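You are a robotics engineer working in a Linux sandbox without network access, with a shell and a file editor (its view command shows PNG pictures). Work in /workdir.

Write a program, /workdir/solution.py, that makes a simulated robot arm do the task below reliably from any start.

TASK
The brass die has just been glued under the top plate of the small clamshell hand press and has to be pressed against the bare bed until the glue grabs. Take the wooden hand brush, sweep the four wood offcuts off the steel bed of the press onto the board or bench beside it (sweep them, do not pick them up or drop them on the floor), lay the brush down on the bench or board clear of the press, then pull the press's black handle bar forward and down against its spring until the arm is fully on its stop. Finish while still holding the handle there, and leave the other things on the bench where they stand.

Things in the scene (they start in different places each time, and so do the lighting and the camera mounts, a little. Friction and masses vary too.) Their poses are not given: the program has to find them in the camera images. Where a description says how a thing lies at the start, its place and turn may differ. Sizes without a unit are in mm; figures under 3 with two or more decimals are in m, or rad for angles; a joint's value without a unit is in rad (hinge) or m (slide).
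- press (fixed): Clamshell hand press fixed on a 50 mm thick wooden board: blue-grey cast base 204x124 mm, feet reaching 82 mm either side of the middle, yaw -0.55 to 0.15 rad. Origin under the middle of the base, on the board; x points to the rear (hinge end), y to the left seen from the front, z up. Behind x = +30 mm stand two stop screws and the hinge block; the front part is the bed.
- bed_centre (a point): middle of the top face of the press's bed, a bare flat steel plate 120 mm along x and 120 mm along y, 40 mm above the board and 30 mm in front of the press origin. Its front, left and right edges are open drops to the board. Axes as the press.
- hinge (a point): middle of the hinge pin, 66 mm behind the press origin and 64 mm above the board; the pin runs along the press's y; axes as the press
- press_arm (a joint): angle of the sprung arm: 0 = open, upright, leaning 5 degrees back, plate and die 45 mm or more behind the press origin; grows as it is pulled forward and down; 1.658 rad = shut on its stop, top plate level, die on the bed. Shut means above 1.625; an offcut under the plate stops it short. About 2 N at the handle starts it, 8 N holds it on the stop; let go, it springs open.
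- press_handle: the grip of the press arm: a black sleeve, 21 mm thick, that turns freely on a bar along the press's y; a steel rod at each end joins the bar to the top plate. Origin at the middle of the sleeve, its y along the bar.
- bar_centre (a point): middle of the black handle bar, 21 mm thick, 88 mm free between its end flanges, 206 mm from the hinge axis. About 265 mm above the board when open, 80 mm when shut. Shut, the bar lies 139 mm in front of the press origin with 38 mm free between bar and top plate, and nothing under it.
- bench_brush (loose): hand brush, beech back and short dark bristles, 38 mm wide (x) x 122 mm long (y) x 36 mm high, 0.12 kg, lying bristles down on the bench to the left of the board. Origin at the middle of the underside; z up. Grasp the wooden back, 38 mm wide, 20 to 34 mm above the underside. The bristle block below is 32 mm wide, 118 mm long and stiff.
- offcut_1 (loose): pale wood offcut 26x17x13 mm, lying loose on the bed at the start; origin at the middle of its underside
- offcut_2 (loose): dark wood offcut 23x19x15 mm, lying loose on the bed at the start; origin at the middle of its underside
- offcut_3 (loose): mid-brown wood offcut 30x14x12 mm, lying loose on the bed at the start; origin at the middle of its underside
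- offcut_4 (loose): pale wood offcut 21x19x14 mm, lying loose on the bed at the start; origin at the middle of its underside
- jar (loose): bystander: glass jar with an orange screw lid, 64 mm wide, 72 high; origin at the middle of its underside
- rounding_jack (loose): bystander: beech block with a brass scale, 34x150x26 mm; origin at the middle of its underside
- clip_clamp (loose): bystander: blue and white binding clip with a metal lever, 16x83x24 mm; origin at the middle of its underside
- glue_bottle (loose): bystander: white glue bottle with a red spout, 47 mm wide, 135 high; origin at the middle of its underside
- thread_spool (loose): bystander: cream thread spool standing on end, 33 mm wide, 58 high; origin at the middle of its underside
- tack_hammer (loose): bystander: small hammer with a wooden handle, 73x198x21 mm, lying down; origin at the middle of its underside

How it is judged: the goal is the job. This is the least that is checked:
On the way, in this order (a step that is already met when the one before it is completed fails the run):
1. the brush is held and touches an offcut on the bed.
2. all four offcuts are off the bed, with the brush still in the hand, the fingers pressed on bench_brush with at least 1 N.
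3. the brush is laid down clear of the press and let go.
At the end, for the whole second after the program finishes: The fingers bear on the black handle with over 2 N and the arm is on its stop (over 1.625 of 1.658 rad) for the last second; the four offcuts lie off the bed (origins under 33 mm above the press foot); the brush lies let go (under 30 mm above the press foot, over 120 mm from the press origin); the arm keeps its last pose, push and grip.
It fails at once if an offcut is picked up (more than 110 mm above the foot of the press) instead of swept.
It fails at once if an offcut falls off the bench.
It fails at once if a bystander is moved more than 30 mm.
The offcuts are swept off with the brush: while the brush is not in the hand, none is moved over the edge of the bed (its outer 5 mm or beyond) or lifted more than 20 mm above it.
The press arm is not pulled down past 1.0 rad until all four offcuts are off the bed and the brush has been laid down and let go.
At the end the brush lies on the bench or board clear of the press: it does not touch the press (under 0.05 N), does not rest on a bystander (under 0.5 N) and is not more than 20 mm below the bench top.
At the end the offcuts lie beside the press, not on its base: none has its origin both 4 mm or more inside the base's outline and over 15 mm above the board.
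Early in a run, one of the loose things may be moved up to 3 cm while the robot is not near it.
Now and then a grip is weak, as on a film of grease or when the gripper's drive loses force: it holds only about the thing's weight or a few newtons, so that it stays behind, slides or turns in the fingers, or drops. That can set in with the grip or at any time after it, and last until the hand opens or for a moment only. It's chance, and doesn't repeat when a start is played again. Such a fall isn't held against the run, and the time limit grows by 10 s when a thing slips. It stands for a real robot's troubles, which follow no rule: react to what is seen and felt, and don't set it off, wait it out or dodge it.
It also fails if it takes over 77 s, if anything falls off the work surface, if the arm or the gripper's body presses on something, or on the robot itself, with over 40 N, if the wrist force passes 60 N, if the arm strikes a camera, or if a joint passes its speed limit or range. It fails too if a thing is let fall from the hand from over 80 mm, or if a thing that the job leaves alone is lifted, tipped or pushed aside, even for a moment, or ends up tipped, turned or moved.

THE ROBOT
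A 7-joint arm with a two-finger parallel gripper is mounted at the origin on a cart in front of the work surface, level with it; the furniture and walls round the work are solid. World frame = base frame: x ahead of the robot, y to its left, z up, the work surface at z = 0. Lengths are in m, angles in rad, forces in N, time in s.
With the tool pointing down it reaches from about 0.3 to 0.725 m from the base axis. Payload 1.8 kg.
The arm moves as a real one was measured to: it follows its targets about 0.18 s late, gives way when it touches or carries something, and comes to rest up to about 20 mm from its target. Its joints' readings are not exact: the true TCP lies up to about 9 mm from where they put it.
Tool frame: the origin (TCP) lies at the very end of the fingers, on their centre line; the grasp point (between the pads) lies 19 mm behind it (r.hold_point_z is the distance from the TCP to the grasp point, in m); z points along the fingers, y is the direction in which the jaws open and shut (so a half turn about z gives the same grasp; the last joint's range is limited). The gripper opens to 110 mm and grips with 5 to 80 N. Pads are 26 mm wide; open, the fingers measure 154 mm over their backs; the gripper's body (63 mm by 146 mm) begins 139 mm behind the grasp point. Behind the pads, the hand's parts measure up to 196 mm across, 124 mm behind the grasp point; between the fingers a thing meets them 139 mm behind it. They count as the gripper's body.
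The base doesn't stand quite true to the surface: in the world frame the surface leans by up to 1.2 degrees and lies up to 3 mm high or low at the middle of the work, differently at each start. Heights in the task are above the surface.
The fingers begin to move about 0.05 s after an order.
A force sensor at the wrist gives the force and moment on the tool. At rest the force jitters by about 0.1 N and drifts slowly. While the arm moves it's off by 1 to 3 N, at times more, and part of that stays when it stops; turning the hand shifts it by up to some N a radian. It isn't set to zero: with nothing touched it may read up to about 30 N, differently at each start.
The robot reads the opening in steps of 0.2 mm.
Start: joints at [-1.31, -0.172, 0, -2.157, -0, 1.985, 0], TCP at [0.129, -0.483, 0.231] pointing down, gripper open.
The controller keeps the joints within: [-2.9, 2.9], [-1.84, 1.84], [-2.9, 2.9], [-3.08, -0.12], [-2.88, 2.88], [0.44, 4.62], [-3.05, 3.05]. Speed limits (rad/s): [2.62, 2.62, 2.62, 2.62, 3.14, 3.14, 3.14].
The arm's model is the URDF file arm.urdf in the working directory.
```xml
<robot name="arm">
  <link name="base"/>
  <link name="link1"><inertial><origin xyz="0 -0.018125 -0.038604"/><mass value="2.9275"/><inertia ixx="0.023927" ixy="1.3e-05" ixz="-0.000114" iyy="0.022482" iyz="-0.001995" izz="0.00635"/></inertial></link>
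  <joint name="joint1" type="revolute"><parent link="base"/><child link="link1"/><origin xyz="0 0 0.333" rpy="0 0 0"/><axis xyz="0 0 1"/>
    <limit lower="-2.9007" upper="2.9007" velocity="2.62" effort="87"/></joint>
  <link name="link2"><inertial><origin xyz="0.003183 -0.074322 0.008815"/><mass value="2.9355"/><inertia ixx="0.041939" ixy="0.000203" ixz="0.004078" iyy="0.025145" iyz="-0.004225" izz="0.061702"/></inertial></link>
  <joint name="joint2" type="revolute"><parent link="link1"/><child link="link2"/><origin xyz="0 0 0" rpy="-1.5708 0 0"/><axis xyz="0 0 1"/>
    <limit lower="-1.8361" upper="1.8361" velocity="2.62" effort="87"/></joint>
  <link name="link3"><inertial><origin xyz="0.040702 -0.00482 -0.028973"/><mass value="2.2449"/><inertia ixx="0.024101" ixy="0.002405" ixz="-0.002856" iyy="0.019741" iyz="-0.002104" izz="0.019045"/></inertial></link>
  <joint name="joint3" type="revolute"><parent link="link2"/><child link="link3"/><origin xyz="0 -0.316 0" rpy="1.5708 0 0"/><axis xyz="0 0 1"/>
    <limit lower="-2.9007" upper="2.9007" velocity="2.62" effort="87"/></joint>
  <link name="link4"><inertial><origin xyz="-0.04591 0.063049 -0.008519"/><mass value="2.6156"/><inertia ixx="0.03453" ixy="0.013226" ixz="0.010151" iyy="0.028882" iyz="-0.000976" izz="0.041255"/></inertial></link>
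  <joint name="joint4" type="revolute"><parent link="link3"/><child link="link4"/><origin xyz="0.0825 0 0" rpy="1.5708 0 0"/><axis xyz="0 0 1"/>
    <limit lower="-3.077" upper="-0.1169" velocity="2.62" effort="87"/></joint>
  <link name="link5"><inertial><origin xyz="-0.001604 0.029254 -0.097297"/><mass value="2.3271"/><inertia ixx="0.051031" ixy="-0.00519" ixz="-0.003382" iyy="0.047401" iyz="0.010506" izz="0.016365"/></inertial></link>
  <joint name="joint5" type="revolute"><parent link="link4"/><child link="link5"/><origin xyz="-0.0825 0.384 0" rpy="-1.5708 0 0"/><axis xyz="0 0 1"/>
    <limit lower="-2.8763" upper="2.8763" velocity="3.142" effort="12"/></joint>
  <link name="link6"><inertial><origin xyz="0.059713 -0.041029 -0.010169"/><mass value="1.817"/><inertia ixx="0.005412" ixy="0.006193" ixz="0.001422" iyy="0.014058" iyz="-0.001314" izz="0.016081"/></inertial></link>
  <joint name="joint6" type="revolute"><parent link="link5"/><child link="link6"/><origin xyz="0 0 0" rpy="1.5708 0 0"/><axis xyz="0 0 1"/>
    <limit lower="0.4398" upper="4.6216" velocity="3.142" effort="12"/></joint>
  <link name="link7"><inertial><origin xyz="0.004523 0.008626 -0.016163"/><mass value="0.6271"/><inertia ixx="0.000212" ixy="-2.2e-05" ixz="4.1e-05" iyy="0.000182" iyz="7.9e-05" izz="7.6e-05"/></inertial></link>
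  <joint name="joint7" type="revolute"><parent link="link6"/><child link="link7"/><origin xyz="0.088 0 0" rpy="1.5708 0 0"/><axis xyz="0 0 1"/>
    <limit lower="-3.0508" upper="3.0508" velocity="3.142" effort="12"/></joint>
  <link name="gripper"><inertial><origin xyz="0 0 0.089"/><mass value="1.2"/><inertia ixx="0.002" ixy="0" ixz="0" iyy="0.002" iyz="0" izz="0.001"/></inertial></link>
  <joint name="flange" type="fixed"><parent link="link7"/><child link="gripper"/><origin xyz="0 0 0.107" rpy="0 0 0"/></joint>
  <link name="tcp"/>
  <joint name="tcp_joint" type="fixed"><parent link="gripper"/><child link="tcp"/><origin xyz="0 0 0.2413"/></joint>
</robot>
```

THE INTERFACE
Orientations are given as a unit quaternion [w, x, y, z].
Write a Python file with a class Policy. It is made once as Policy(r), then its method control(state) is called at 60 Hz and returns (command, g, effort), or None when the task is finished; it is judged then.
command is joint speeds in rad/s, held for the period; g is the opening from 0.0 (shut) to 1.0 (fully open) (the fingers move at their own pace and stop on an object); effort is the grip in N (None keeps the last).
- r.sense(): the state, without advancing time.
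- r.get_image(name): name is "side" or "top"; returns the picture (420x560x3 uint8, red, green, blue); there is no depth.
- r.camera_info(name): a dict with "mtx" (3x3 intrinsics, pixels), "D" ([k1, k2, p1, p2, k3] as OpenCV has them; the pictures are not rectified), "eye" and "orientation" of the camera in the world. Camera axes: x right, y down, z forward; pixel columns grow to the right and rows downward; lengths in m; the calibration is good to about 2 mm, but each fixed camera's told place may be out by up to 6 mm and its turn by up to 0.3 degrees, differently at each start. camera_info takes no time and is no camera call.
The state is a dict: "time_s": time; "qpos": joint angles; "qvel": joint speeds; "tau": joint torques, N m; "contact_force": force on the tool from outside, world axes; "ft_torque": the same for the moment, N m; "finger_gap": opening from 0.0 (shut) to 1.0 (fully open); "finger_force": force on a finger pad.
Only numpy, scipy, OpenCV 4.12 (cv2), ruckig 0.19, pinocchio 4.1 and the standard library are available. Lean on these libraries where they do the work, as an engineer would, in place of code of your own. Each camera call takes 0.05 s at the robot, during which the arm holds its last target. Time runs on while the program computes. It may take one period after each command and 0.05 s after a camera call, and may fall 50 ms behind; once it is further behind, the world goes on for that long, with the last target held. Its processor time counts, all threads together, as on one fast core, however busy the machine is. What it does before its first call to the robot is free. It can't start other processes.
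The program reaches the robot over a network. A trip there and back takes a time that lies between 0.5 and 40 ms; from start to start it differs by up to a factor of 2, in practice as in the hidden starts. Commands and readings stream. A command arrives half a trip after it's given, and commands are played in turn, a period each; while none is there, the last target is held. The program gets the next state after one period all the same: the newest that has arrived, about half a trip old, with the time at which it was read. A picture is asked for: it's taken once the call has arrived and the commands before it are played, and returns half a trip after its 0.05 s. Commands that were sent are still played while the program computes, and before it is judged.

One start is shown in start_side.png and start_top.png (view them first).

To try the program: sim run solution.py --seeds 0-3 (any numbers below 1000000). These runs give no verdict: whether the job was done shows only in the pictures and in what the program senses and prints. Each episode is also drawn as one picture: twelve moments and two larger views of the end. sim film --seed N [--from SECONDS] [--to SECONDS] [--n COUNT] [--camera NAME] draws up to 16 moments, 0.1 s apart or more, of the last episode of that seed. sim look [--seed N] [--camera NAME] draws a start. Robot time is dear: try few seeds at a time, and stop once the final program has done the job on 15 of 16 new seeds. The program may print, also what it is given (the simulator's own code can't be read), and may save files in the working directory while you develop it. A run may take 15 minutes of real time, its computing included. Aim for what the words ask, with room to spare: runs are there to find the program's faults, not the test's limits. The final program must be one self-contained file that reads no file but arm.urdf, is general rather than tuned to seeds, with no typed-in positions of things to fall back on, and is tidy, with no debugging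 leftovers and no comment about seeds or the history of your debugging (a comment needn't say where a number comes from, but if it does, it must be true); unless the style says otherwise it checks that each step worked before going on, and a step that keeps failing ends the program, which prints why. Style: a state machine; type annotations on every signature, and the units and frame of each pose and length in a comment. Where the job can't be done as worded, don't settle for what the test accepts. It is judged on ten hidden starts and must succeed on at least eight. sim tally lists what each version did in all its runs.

View /workdir/start_side.png

View /workdir/start_top.png

```bash
cd /workdir; ls -la; sim --help; sim run --help; sim look --help; sim film --help; nproc; python3 -V; python3 -c "import matplotlib"
```

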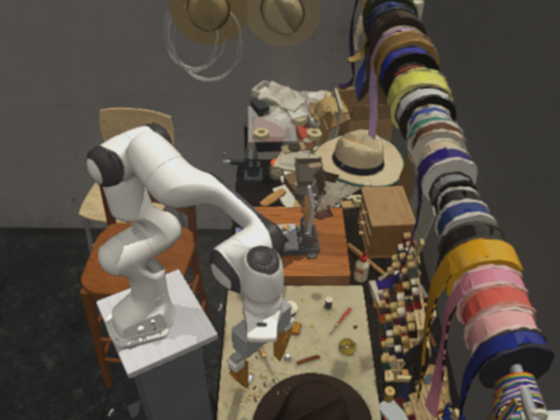

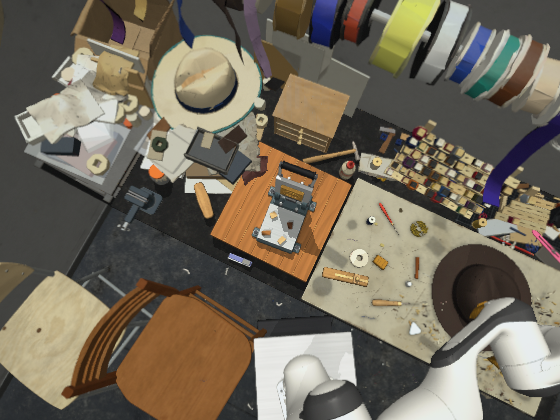

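```text
total 668
drwxr-xr-x  3 agent agent   4096 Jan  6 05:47 .
drwxr-xr-x 23 root  root    4096 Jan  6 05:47 ..
-rw-r--r--  1 agent agent   3548 Jan  1  1970 arm.urdf
drwxr-xr-x  2 agent agent   4096 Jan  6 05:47 pics
-rw-r--r--  1 agent agent 306630 Jan  1  1970 start_side.png
-rw-r--r--  1 agent agent 356740 Jan  1  1970 start_top.png
usage: sim [-h] {run,look,film,tally} ...

positional arguments:
  {run,look,film,tally}

options:
  -h, --help            show this help message and exit
usage: sim run [-h] [--seeds SEEDS] [--film] program

positional arguments:
  program

options:
  -h, --help     show this help message and exit
  --seeds SEEDS
  --film
usage: sim look [-h] [--seed SEED] [--camera CAMERA]

options:
  -h, --help       show this help message and exit
  --seed SEED
  --camera CAMERA
usage: sim film [-h] [--seed SEED] [--from START] [--to STOP] [--n N]
                [--camera CAMERA]

options:
  -h, --help       show this help message and exit
  --seed SEED
  --from START
  --to STOP
  --n N
  --camera CAMERA
4
Python 3.13.15
Traceback (most recent call last):
  File "<string>", line 1, in <module>
    import matplotlib
ModuleNotFoundError: No module named 'matplotlib'
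```

```bash
cd /workdir; mkdir -p dev; cat > dev/cap.py <<'E'
import numpy as np, cv2, pickle, os, time
class Policy:
    def __init__(s,r):
        s.r=r
        d={n:(r.get_image(n),r.camera_info(n)) for n in('top','side')}
        d['top2']=r.get_image('top')
        d['st']=r.sense()
        k=len([f for f in os.listdir('dev') if f.startswith('cap_')])
        pickle.dump(d,open(f'dev/cap_{k}.pkl','wb'))
        print(k,d['top'][1],d['side'][1],d['st'],r.hold_point_z,[a for a in dir(r) if a[0]!='_'])
    def control(s,st): return None
E
sim run dev/cap.py --seeds 0-1; sim look --seed 2; ls pics
python3 -c "
import cv2
a=cv2.imread('start_top.png')[110:310,130:400];cv2.imwrite('dev/a.png',cv2.resize(a,None,fx=5,fy=5,interpolation=cv2.INTER_CUBIC))
a=cv2.imread('start_side.png')[130:310,200:420];cv2.imwrite('dev/b.png',cv2.resize(a,None,fx=5,fy=5,interpolation=cv2.INTER_CUBIC))"
```

View /workdir/dev/a.png

View /workdir/dev/b.png

```text
seed 0: ran (1.47 s)
  peaks (forces smoothed over 0.04 s; joint_speed as a share of its limit): {'wrist_N': 0.05, 'joint_speed': 0.0}
  printed:
    1 {'mtx': array([[439.95572027,   0.        , 275.46542981],
           [  0.        , 439.95572027, 205.4701096 ],
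           [  0.        ,   0.        ,   1.        ]]), 'D': array([0.02183911, 0.        , 0.        , 0.        , 0.        ]), 'eye': array([0.2817192 , 0.06487434, 1.48257503]), 'orientation': array([ 0.07866115, -0.70120165,  0.70494837, -0.07194765])} {'mtx': array([[568.53031462,   0.        , 286.7841913 ],
           [  0.        , 568.53031462, 202.47541054],
           [  0.        ,   0.        ,   1.        ]]), 'D': array([-0.09038421,  0.        ,  0.        ,  0.        ,  0.        ]), 'eye': array([-0.24610625, -1.21573955,  1.46941909]), 'orientation': array([-0.40466392,  0.86904433, -0.26334064,  0.10798503])} {'time_s': 0.1667, 'qpos': array([-1.31001021e+00, -1.70976836e-01, -3.54002814e-06, -2.15812953e+00,
            1.58446613e-06,  1.98516491e+00,  1.53984061e-05]), 'qvel': array([ 0.00101825, -0.00154894,  0.00139525, -0.00080902,  0.00064881,
           -0.00038076,  0.0014031 ]), 'tau': array([ -0.06458284, -26.87267652,  -0.24651478,  25.41469079,
             0.74281852,   2.71252148,   0.06877834]), 'contact_force': array([  6.88855043,  13.22929922, -22.08985536]), 'ft_torque': array([ 0.43135002, -0.01049971,  0.11694865]), 'finger_force': 0.0, 'finger_gap': 1.0004524886877828} 0.0189 ['PlanningError', 'camera_info', 'get_image', 'hold_point_z', 'sense']
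seed 1: ran (1.46 s)
  peaks (forces smoothed over 0.04 s; joint_speed as a share of its limit): {'wrist_N': 0.07, 'joint_speed': 0.0}
  printed:
    0 {'mtx': array([[439.95572027,   0.        , 275.46542981],
           [  0.        , 439.95572027, 205.4701096 ],
           [  0.        ,   0.        ,   1.        ]]), 'D': array([0.02183911, 0.        , 0.        , 0.        , 0.        ]), 'eye': array([0.30544644, 0.07230442, 1.47931652]), 'orientation': array([ 0.05881006, -0.69791431,  0.71095663, -0.06322713])} {'mtx': array([[568.53031462,   0.        , 286.7841913 ],
           [  0.        , 568.53031462, 202.47541054],
           [  0.        ,   0.        ,   1.        ]]), 'D': array([-0.09038421,  0.        ,  0.        ,  0.        ,  0.        ]), 'eye': array([-0.20400172, -1.19265804,  1.51774102]), 'orientation': array([-0.38663378,  0.87888825, -0.26006909,  0.10214613])} {'time_s': 0.1583, 'qpos': array([-1.30998438e+00, -1.71035128e-01,  2.01276700e-05, -2.15814129e+00,
           -4.20471218e-07,  1.98516146e+00, -7.11937184e-07]), 'qvel': array([ 0.00240119,  0.00081986,  0.0007049 ,  0.00273155,  0.00212045,
           -0.00090584,  0.00024487]), 'tau': array([  0.45487122, -27.08130126,   0.34289559,  25.36332974,
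             0.77072284,   2.68955016,   0.07121438]), 'contact_force': array([  1.96977501, -12.46214642,  -5.65912367]), 'ft_torque': array([ 0.02248604, -0.00954623,  0.03758454]), 'finger_force': 0.0, 'finger_gap': 1.0004524886877828} 0.0189 ['PlanningError', 'camera_info', 'get_image', 'hold_point_z', 'sense']
2 run
picture: /workdir/pics/look_1.png
look_1.png
```

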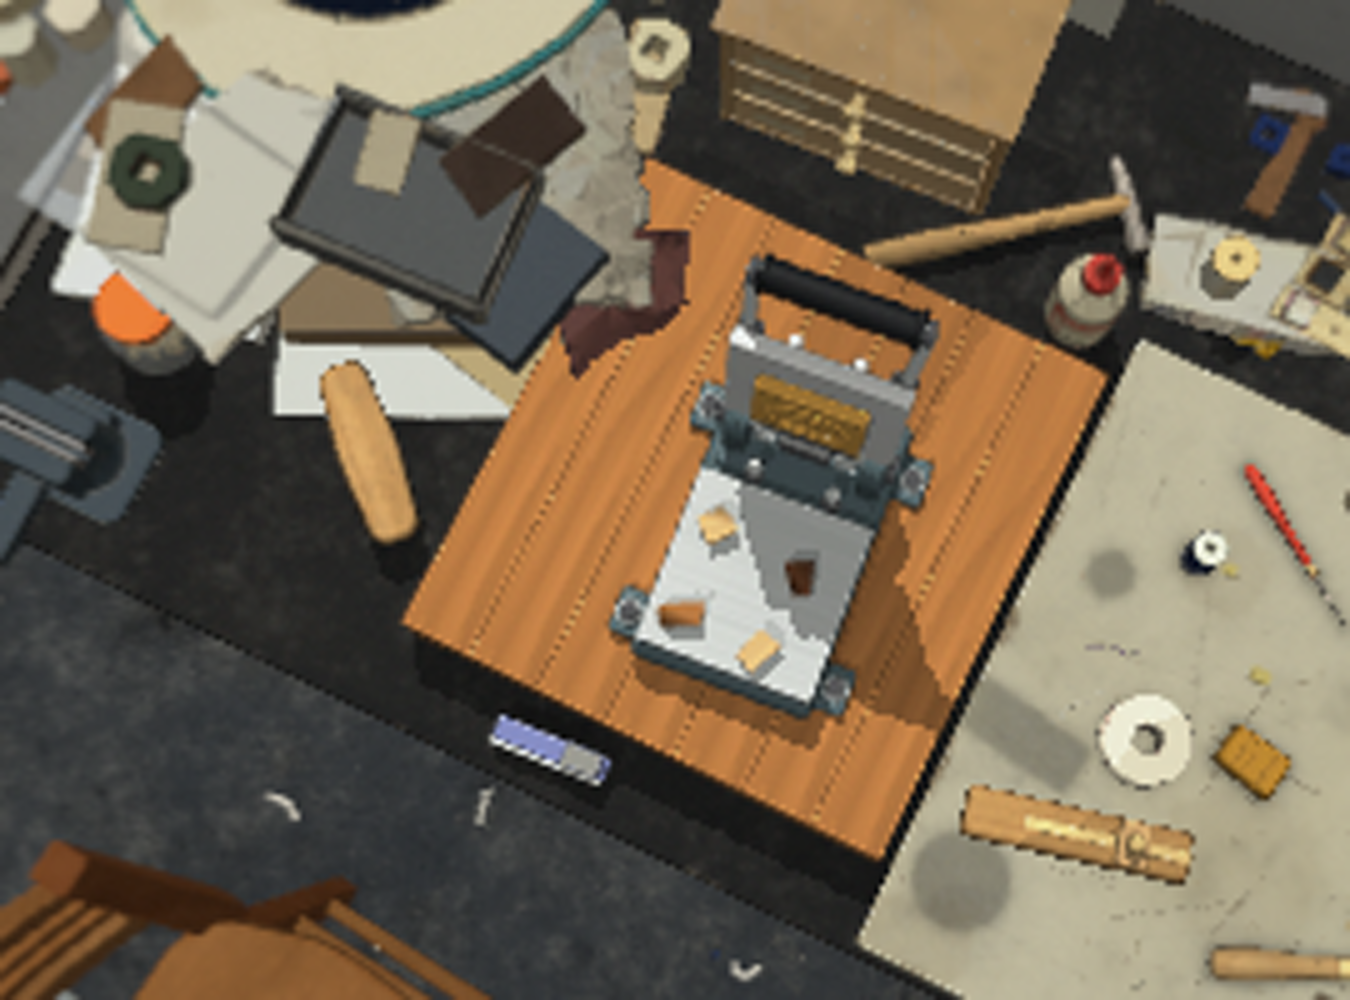

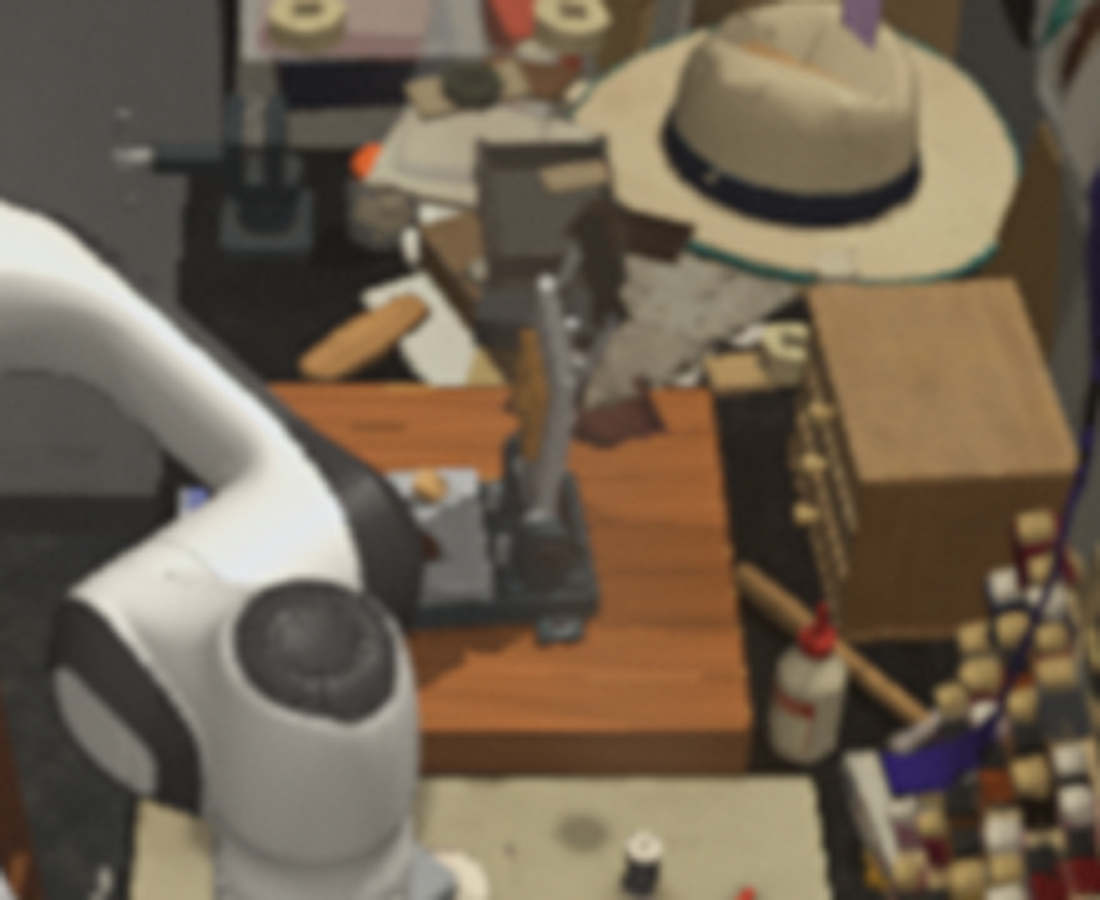

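```bash
cd /workdir; rm dev/cap_*; cat > dev/cap.py <<'E'
import numpy as np, cv2, pickle, os, time
class Policy:
    def __init__(s,r):
        d={n:(r.get_image(n),r.camera_info(n)) for n in('top','side')}
        d['top2']=r.get_image('top')
        k='%05d'%int(d['top'][1]['eye'][0]*1e5)
        pickle.dump(d,open(f'dev/cap_{k}.pkl','wb'))
        print(k)
    def control(s,st): return None
E
sim run dev/cap.py --seeds 0-15 | grep -v peaks | tr -d '\n'
cat > dev/u.py <<'E'
import numpy as np, cv2, pickle, glob
from scipy.spatial.transform import Rotation as Ro
def proj(ci,P):
    q=ci['orientation'];R=Ro.from_quat([*q[1:],q[0]]).as_matrix()
    p=(np.asarray(P)-ci['eye'])@R; xy=p[...,:2]/p[...,2:]; r2=(xy**2).sum(-1,keepdims=True)
    xy=xy*(1+ci['D'][0]*r2); K=ci['mtx']
    return xy*K[0,0]+K[:2,2]
def ortho(im,ci,z,x0,x1,y0,y1,res):
    xs=np.arange(x1,x0,-res);ys=np.arange(y1,y0,-res)
    X,Y=np.meshgrid(xs,ys,indexing='ij')
    uv=proj(ci,np.stack([X,Y,X*0+z],-1)).astype('f')
    return cv2.remap(im,uv[...,0],uv[...,1],cv2.INTER_CUBIC)
caps=[(f[8:13],pickle.load(open(f,'rb'))) for f in sorted(glob.glob('dev/cap_*.pkl'))]
def grid(L,n):
    while len(L)%n: L.append(L[0]*0)
    return np.vstack([np.hstack(L[i:i+n]) for i in range(0,len(L),n)])
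E
python3 -c "
import sys;sys.path.insert(0,'dev')
from u import *
L=[]
for k,d in caps:
    o=ortho(*d['top'],0.05,0.2,0.85,-0.3,0.6,0.0018)[...,::-1].copy();cv2.putText(o,k,(5,20),0,.6,(0,255,0),2);L.append(o)
cv2.imwrite('dev/a.png',grid(L,4))
"
```

View /workdir/dev/a.png

View /workdir/pics/look_1.png

```text
seed 0: ran (1.47 s)  printed:    28171seed 1: ran (1.46 s)  printed:    30544seed 2: ran (1.47 s)  printed:    26196seed 3: ran (1.47 s)  printed:    25281seed 4: ran (1.46 s)  printed:    30049seed 5: ran (1.46 s)  printed:    25815seed 6: ran (1.46 s)  printed:    28683seed 7: ran (1.46 s)  printed:    26851seed 8: ran (1.47 s)  printed:    26686seed 9: ran (1.47 s)  printed:    27536seed 10: ran (1.47 s)  printed:    29070seed 11: ran (1.47 s)  printed:    24706seed 12: ran (1.47 s)  printed:    24242seed 13: ran (1.46 s)  printed:    29858seed 14: ran (1.47 s)  printed:    24374seed 15: ran (1.46 s)  printed:    2558216 run
```

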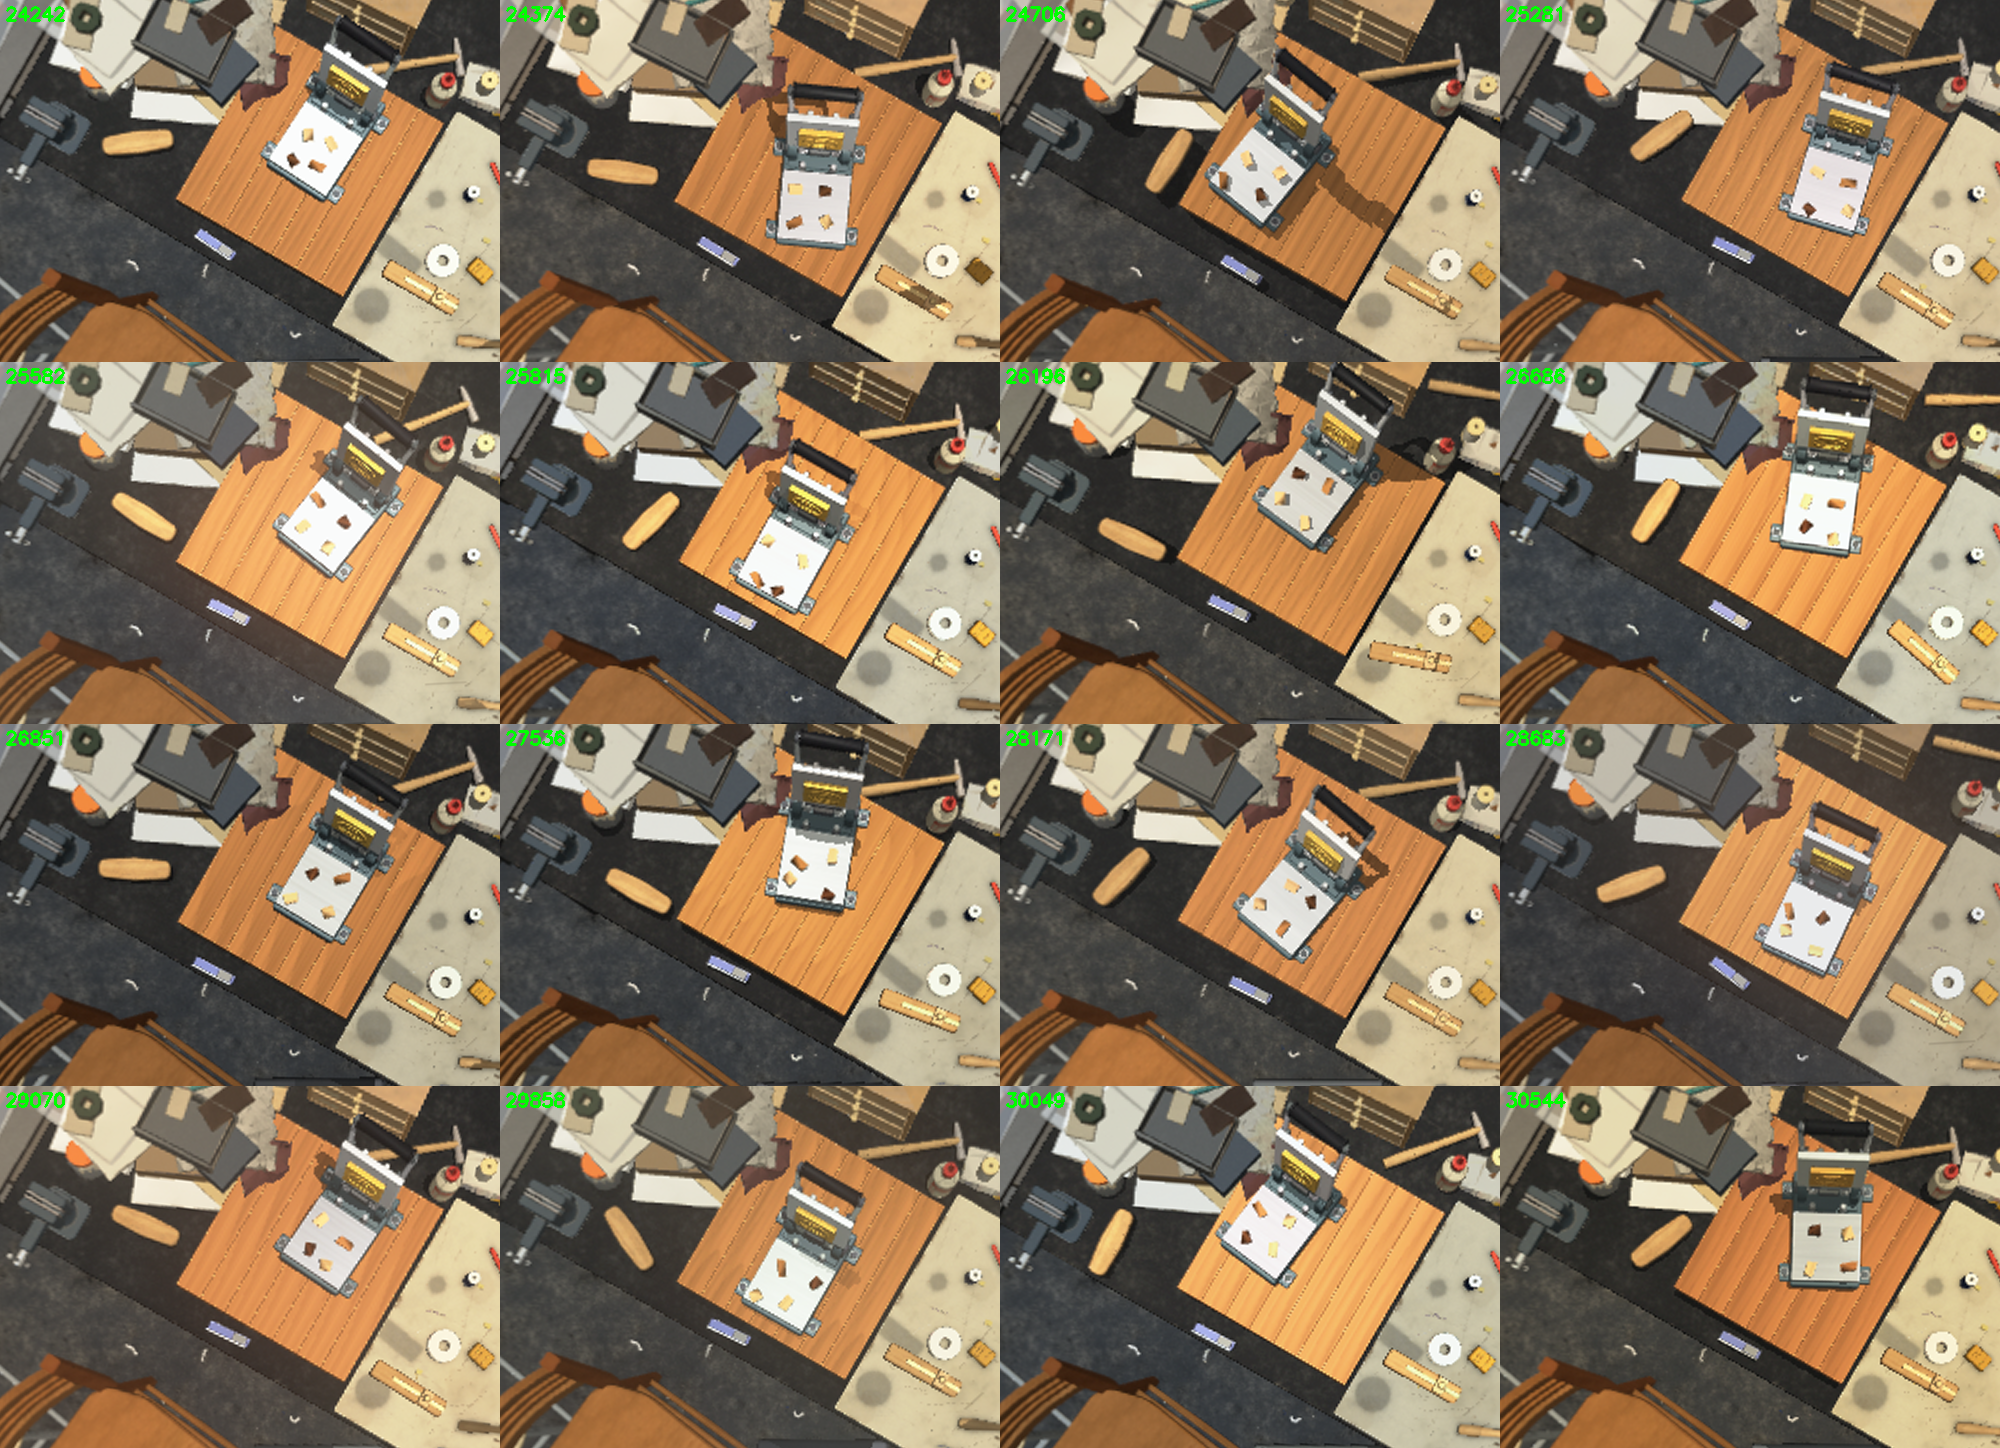

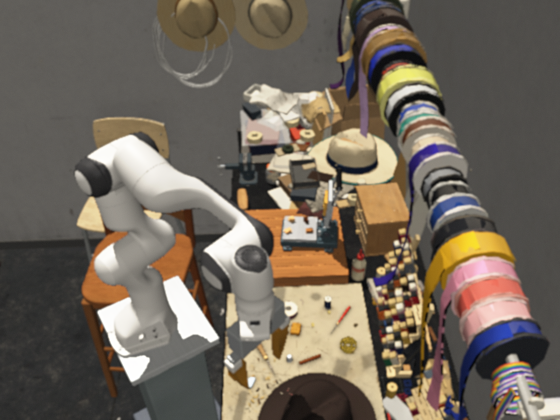

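```bash
cd /workdir; python3 -c "
import sys;sys.path.insert(0,'dev')
from u import *
L=[];M=[]
for k,d in [caps[i] for i in (1,2,5,6,10,14)]:
    L.append(ortho(*d['top'],0.09,0.33,0.8,-0.15,0.35,0.0008)[...,::-1])
    M.append(cv2.resize(d['side'][0][150:400,200:380,::-1],None,fx=3.6,fy=3.6,interpolation=cv2.INTER_CUBIC))
cv2.imwrite('dev/a.png',grid(L,3));cv2.imwrite('dev/b.png',grid(M,3))
"; sim look --seed 2 --camera xx
```

View /workdir/dev/a.png

View /workdir/dev/b.png

```text
refused: cameras: side, top
```

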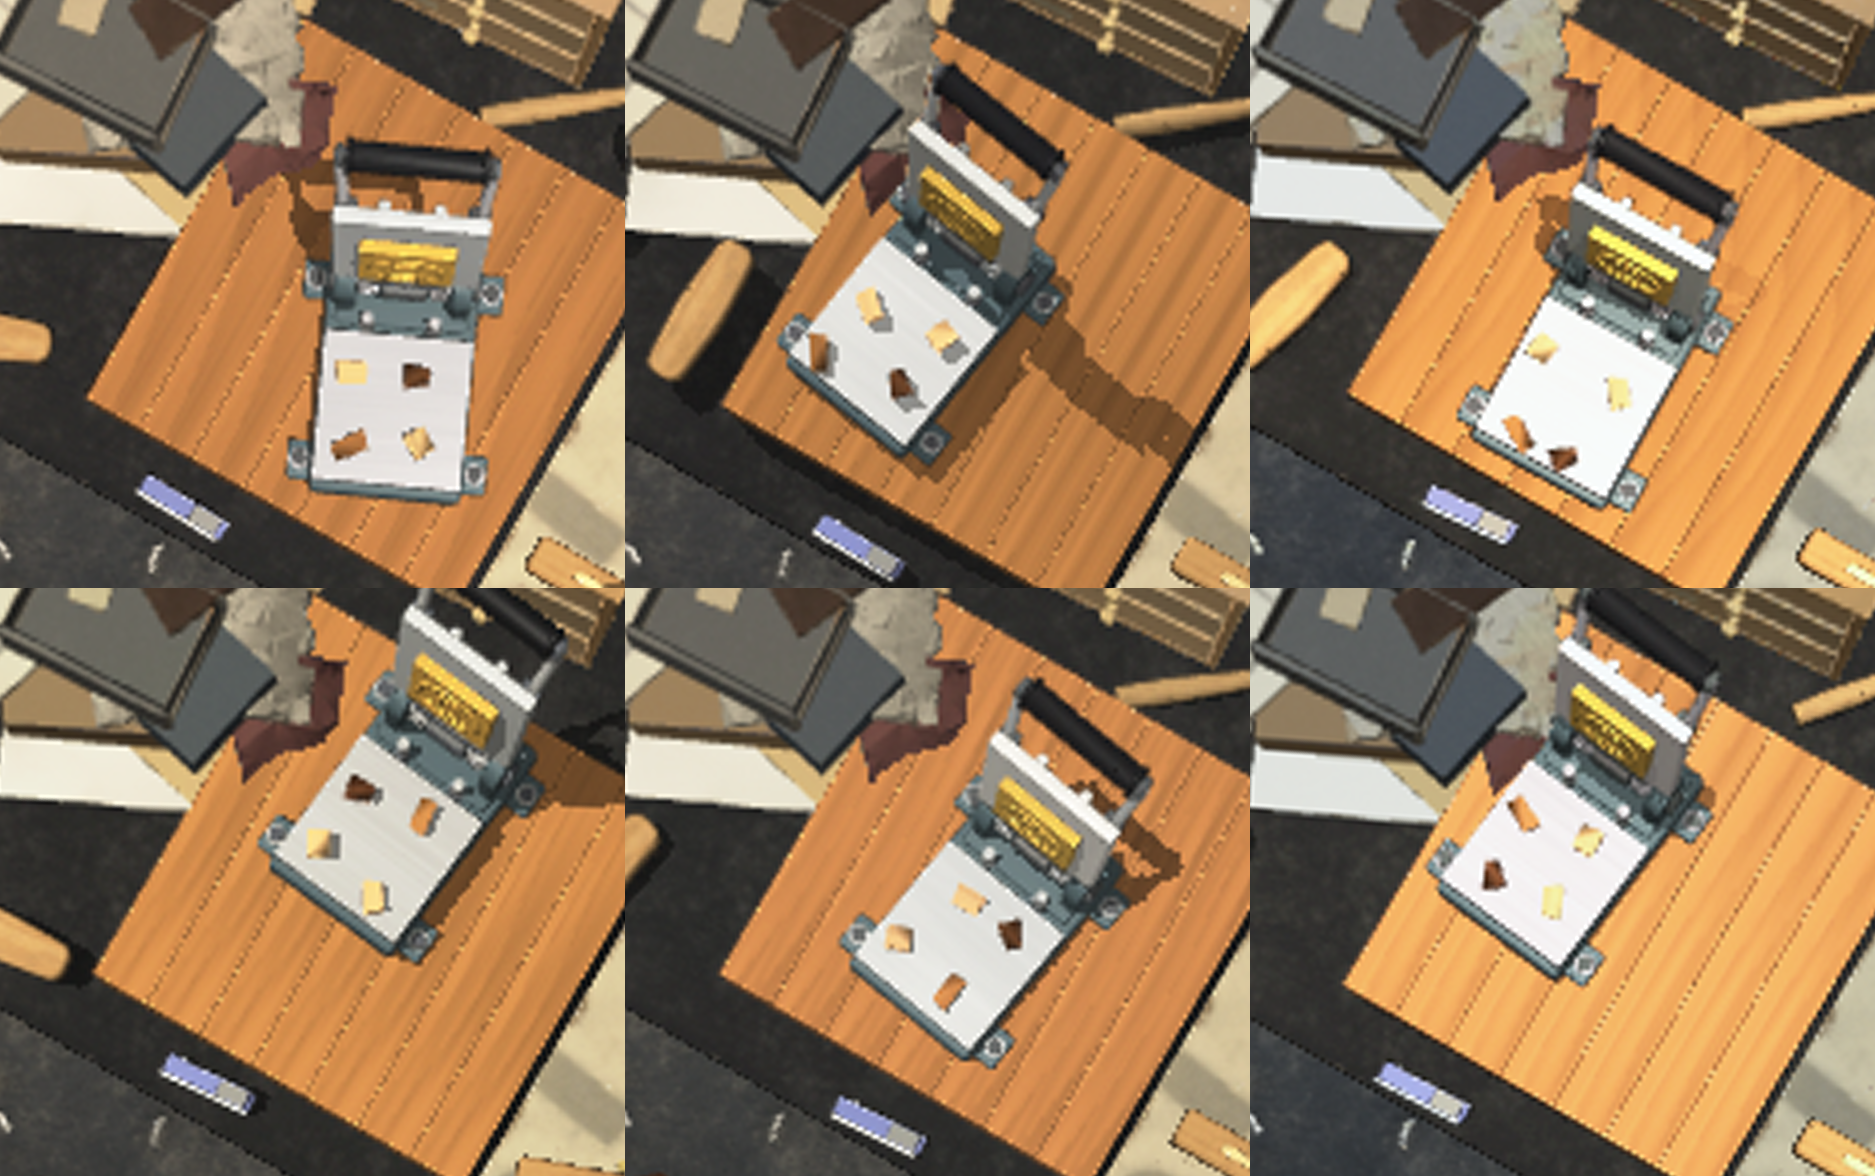

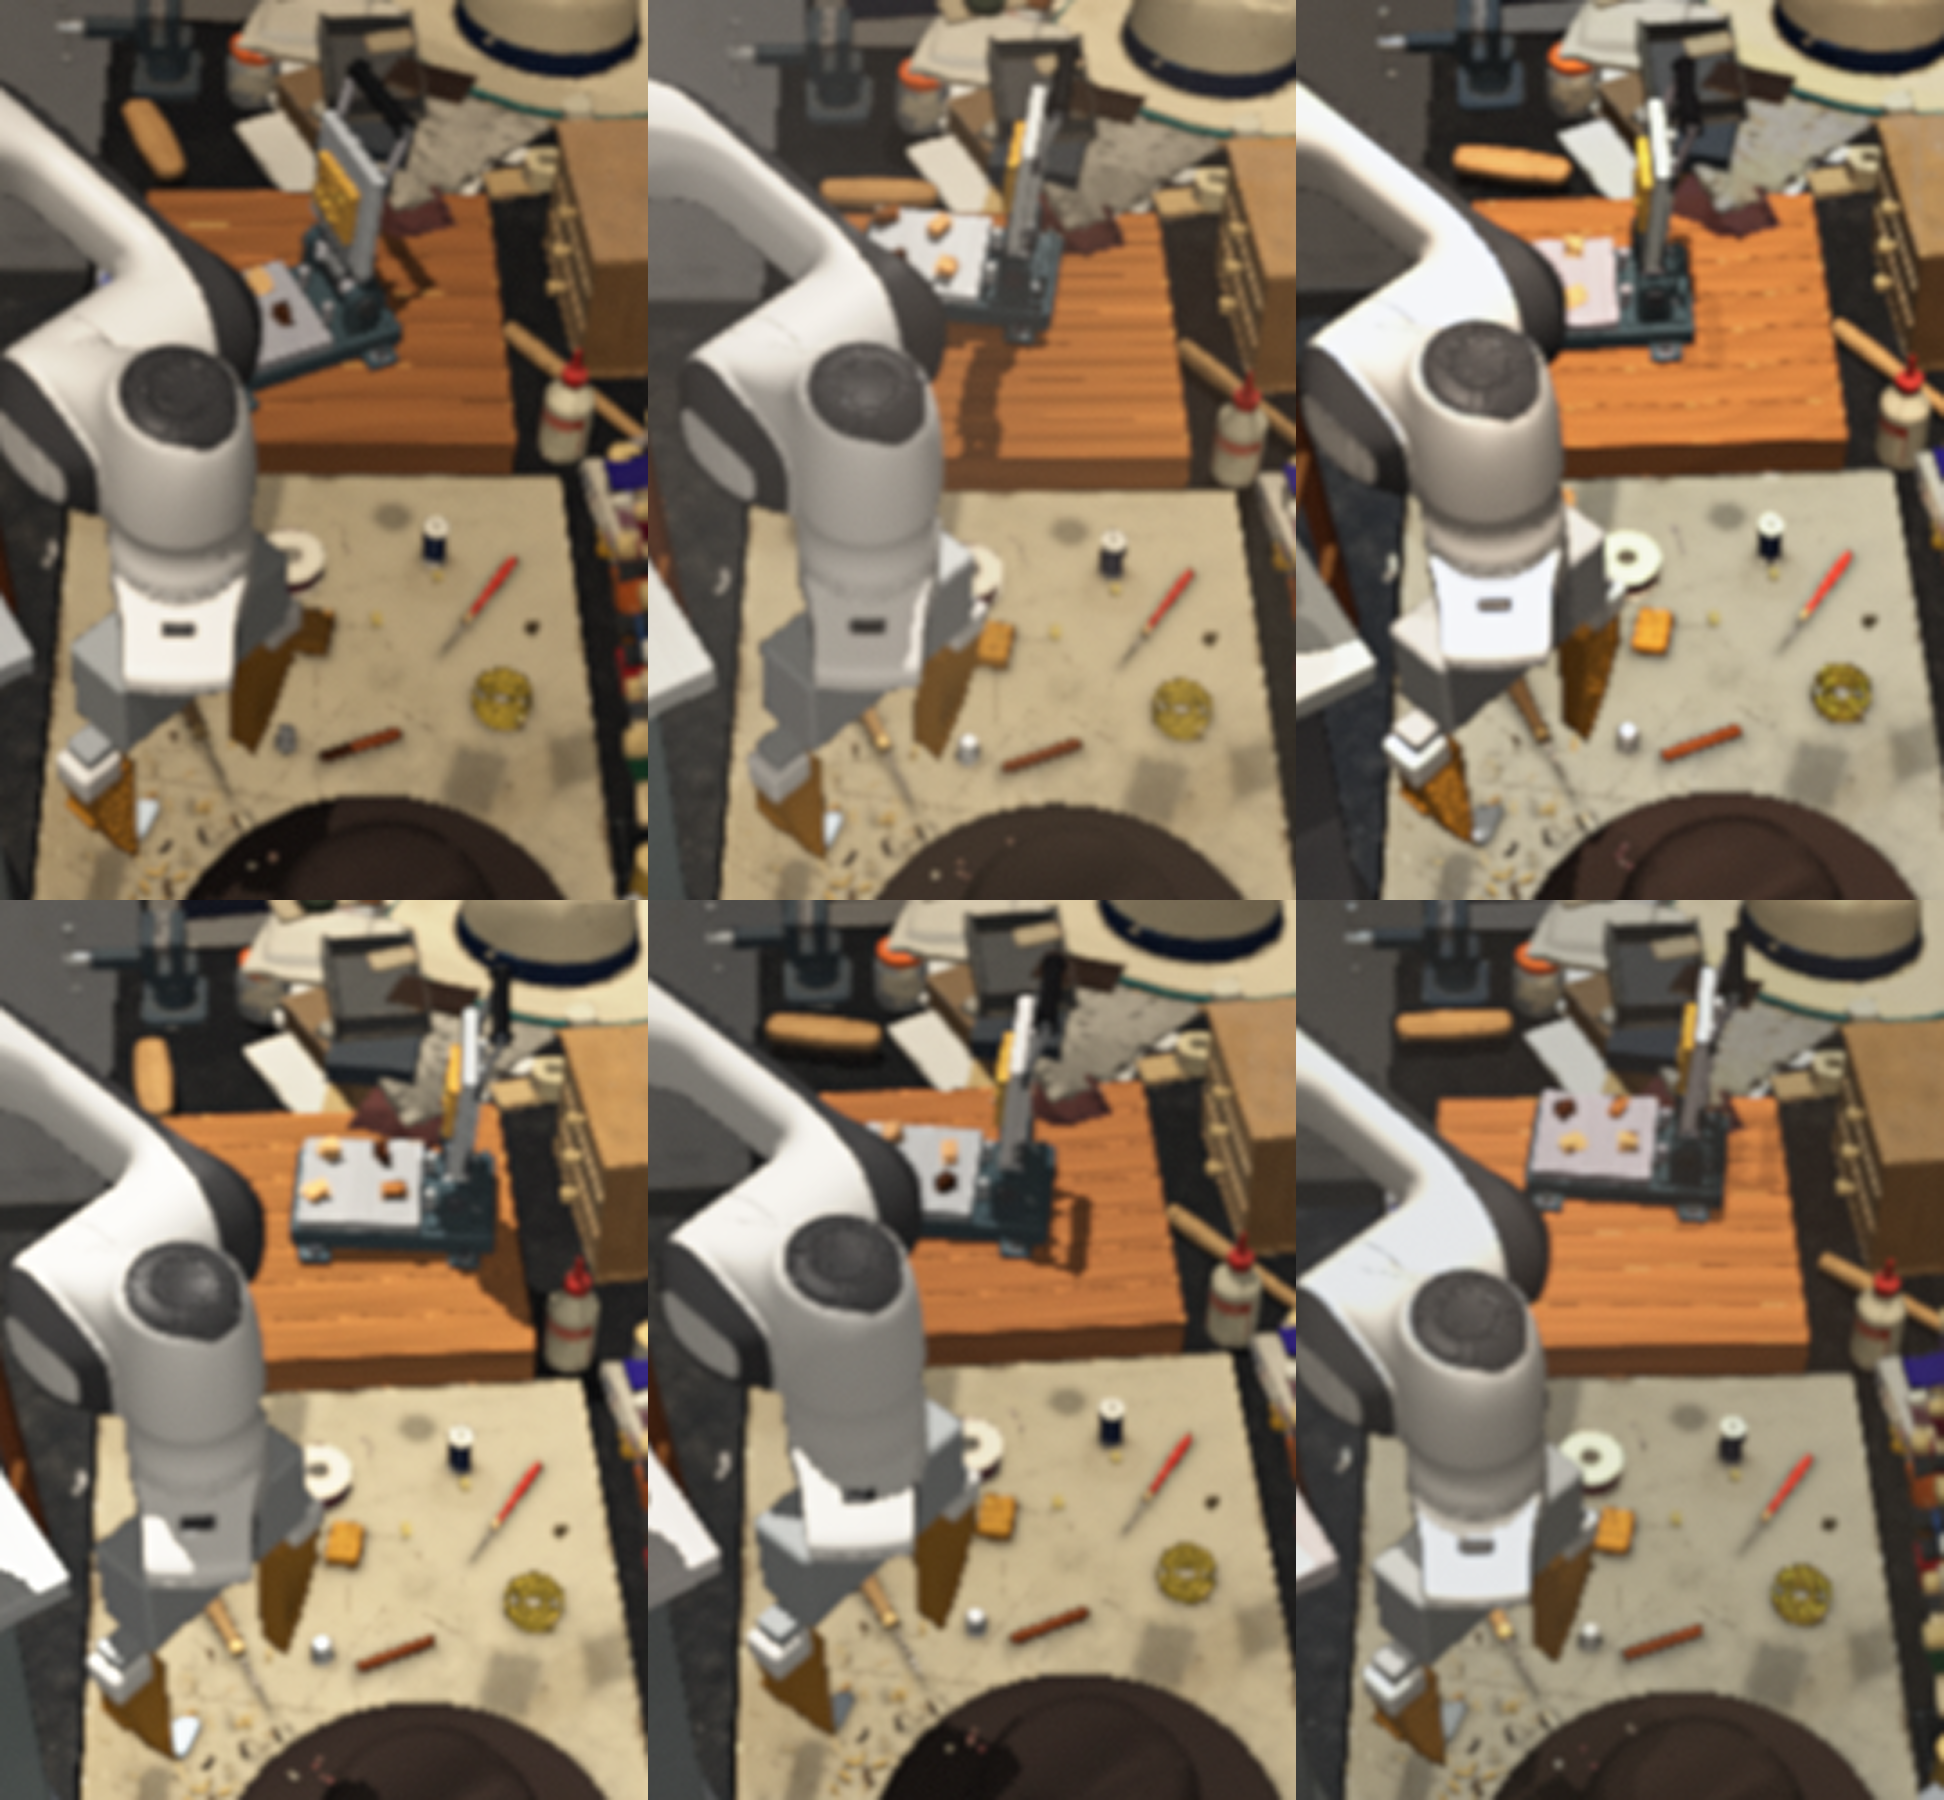

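```bash
cd /workdir; python3 -c "
import sys;sys.path.insert(0,'dev')
from u import *
np.set_printoptions(linewidth=200)
def px(o,i,j): return o[j-1:j+2,i-1:i+2].reshape(-1,3).mean(0)
B={0:(140,143),1:(122,172),2:(168,162),3:(161,135),4:(143,155),5:(150,158),6:(132,177),7:(155,150),8:(135,145),9:(138,167),10:(122,152),11:(130,160),12:(145,140),13:(130,152),14:(110,155),15:(160,155)}
for n,(k,d) in enumerate(caps):
    o=ortho(*d['top'],0.05,0.2,0.85,-0.3,0.6,0.0018)
    h=cv2.cvtColor(o,cv2.COLOR_RGB2HSV_FULL)
    print(k,'brush',px(o,*B[n]).round(),px(h,*B[n]).round(),'board',px(o,330,270).round(),px(h,330,270).round(),'bench',px(o,150,205).round(),'mat',px(h,400,240).round(), 'noise',(d['top'][0].astype(float)-d['top2']).std().round(2))
im=cv2.imread('start_top.png')[...,::-1]
print(im[110+560//5,130+830//5],im[110+600//5,130+740//5],im[110+740//5,130+900//5],im[110+600//5,130+930//5],im[110+500//5,130+790//5])
L=[]
for k,d in [caps[i] for i in (2,5,6,7,14,11)]:
    h=cv2.cvtColor(d['top'][0],cv2.COLOR_RGB2HSV_FULL)[120:290,170:370]
    L+= [cv2.resize(x,None,fx=2,fy=2,interpolation=0) for x in (cv2.applyColorMap(np.clip(h[...,0].astype(int)*6,0,255).astype('u1'),cv2.COLORMAP_TURBO),cv2.applyColorMap(h[...,1],cv2.COLORMAP_TURBO))]
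cv2.imwrite('dev/a.png',grid(L,4))
"
```

View /workdir/dev/a.png

```text
24242 brush [243. 206. 131.] [ 29. 117. 243.] board [211. 139.  78.] [ 20. 160. 211.] bench [48. 47. 46.] mat [ 34.  46. 208.] noise 0.67
24374 brush [234. 186. 116.] [ 25. 129. 234.] board [216. 140.  78.] [ 19. 163. 216.] bench [46. 44. 43.] mat [ 31.  69. 227.] noise 0.64
24706 brush [216. 165. 104.] [ 23. 133. 216.] board [181. 121.  68.] [ 20. 160. 181.] bench [46. 45. 43.] mat [ 29.  66. 218.] noise 0.66
25281 brush [227. 180. 115.] [ 25. 126. 227.] board [211. 142.  82.] [ 20. 156. 211.] bench [45. 44. 43.] mat [ 29.  61. 181.] noise 0.65
25582 brush [247. 208. 130.] [ 29. 121. 247.] board [236. 163.  95.] [ 21. 153. 236.] bench [70. 61. 56.] mat [ 32.  48. 207.] noise 0.63
25815 brush [248. 212. 127.] [ 30. 124. 248.] board [230. 170.  91.] [ 24. 155. 230.] bench [52. 51. 46.] mat [ 36.  35. 191.] noise 0.67
26196 brush [228. 177. 108.] [ 24. 134. 228.] board [216. 142.  76.] [ 20. 165. 216.] bench [44. 43. 41.] mat [ 30.  66. 180.] noise 0.66
26686 brush [248. 214. 126.] [ 31. 125. 248.] board [229. 161.  85.] [ 23. 161. 229.] bench [53. 50. 46.] mat [ 37.  28. 178.] noise 0.66
26851 brush [227. 176. 110.] [ 24. 132. 227.] board [207. 138.  76.] [ 20. 161. 207.] bench [44. 42. 41.] mat [ 33.  44. 160.] noise 0.7
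27536 brush [238. 193. 120.] [ 26. 127. 238.] board [227. 153.  80.] [ 21. 164. 227.] bench [45. 43. 41.] mat [ 33.  44. 155.] noise 0.69
28171 brush [225. 178. 112.] [ 25. 128. 225.] board [214. 140.  81.] [ 19. 159. 214.] bench [44. 43. 41.] mat [ 30.  64. 175.] noise 0.64
28683 brush [224. 175. 112.] [ 24. 128. 224.] board [209. 149.  90.] [ 21. 145. 209.] bench [54. 49. 46.] mat [ 28.  48. 146.] noise 0.66
29070 brush [224. 168. 105.] [ 23. 135. 224.] board [228. 149.  87.] [ 19. 157. 228.] bench [57. 50. 45.] mat [ 28.  73. 217.] noise 0.63
29858 brush [213. 164. 106.] [ 23. 129. 213.] board [206. 138.  80.] [ 20. 156. 206.] bench [52. 47. 45.] mat [ 32.  60. 175.] noise 0.64
30049 brush [244. 206. 127.] [ 29. 123. 244.] board [233. 170.  95.] [ 23. 152. 233.] bench [51. 51. 48.] mat [ 38.  39. 195.] noise 0.66
30544 brush [224. 169. 100.] [ 24. 141. 224.] board [193. 120.  64.] [ 18. 171. 193.] bench [42. 42. 38.] mat [ 31.  78. 220.] noise 0.66
[135 137 134] [207 211 206] [202 133  73] [199 130  71] [139 141 137]
```

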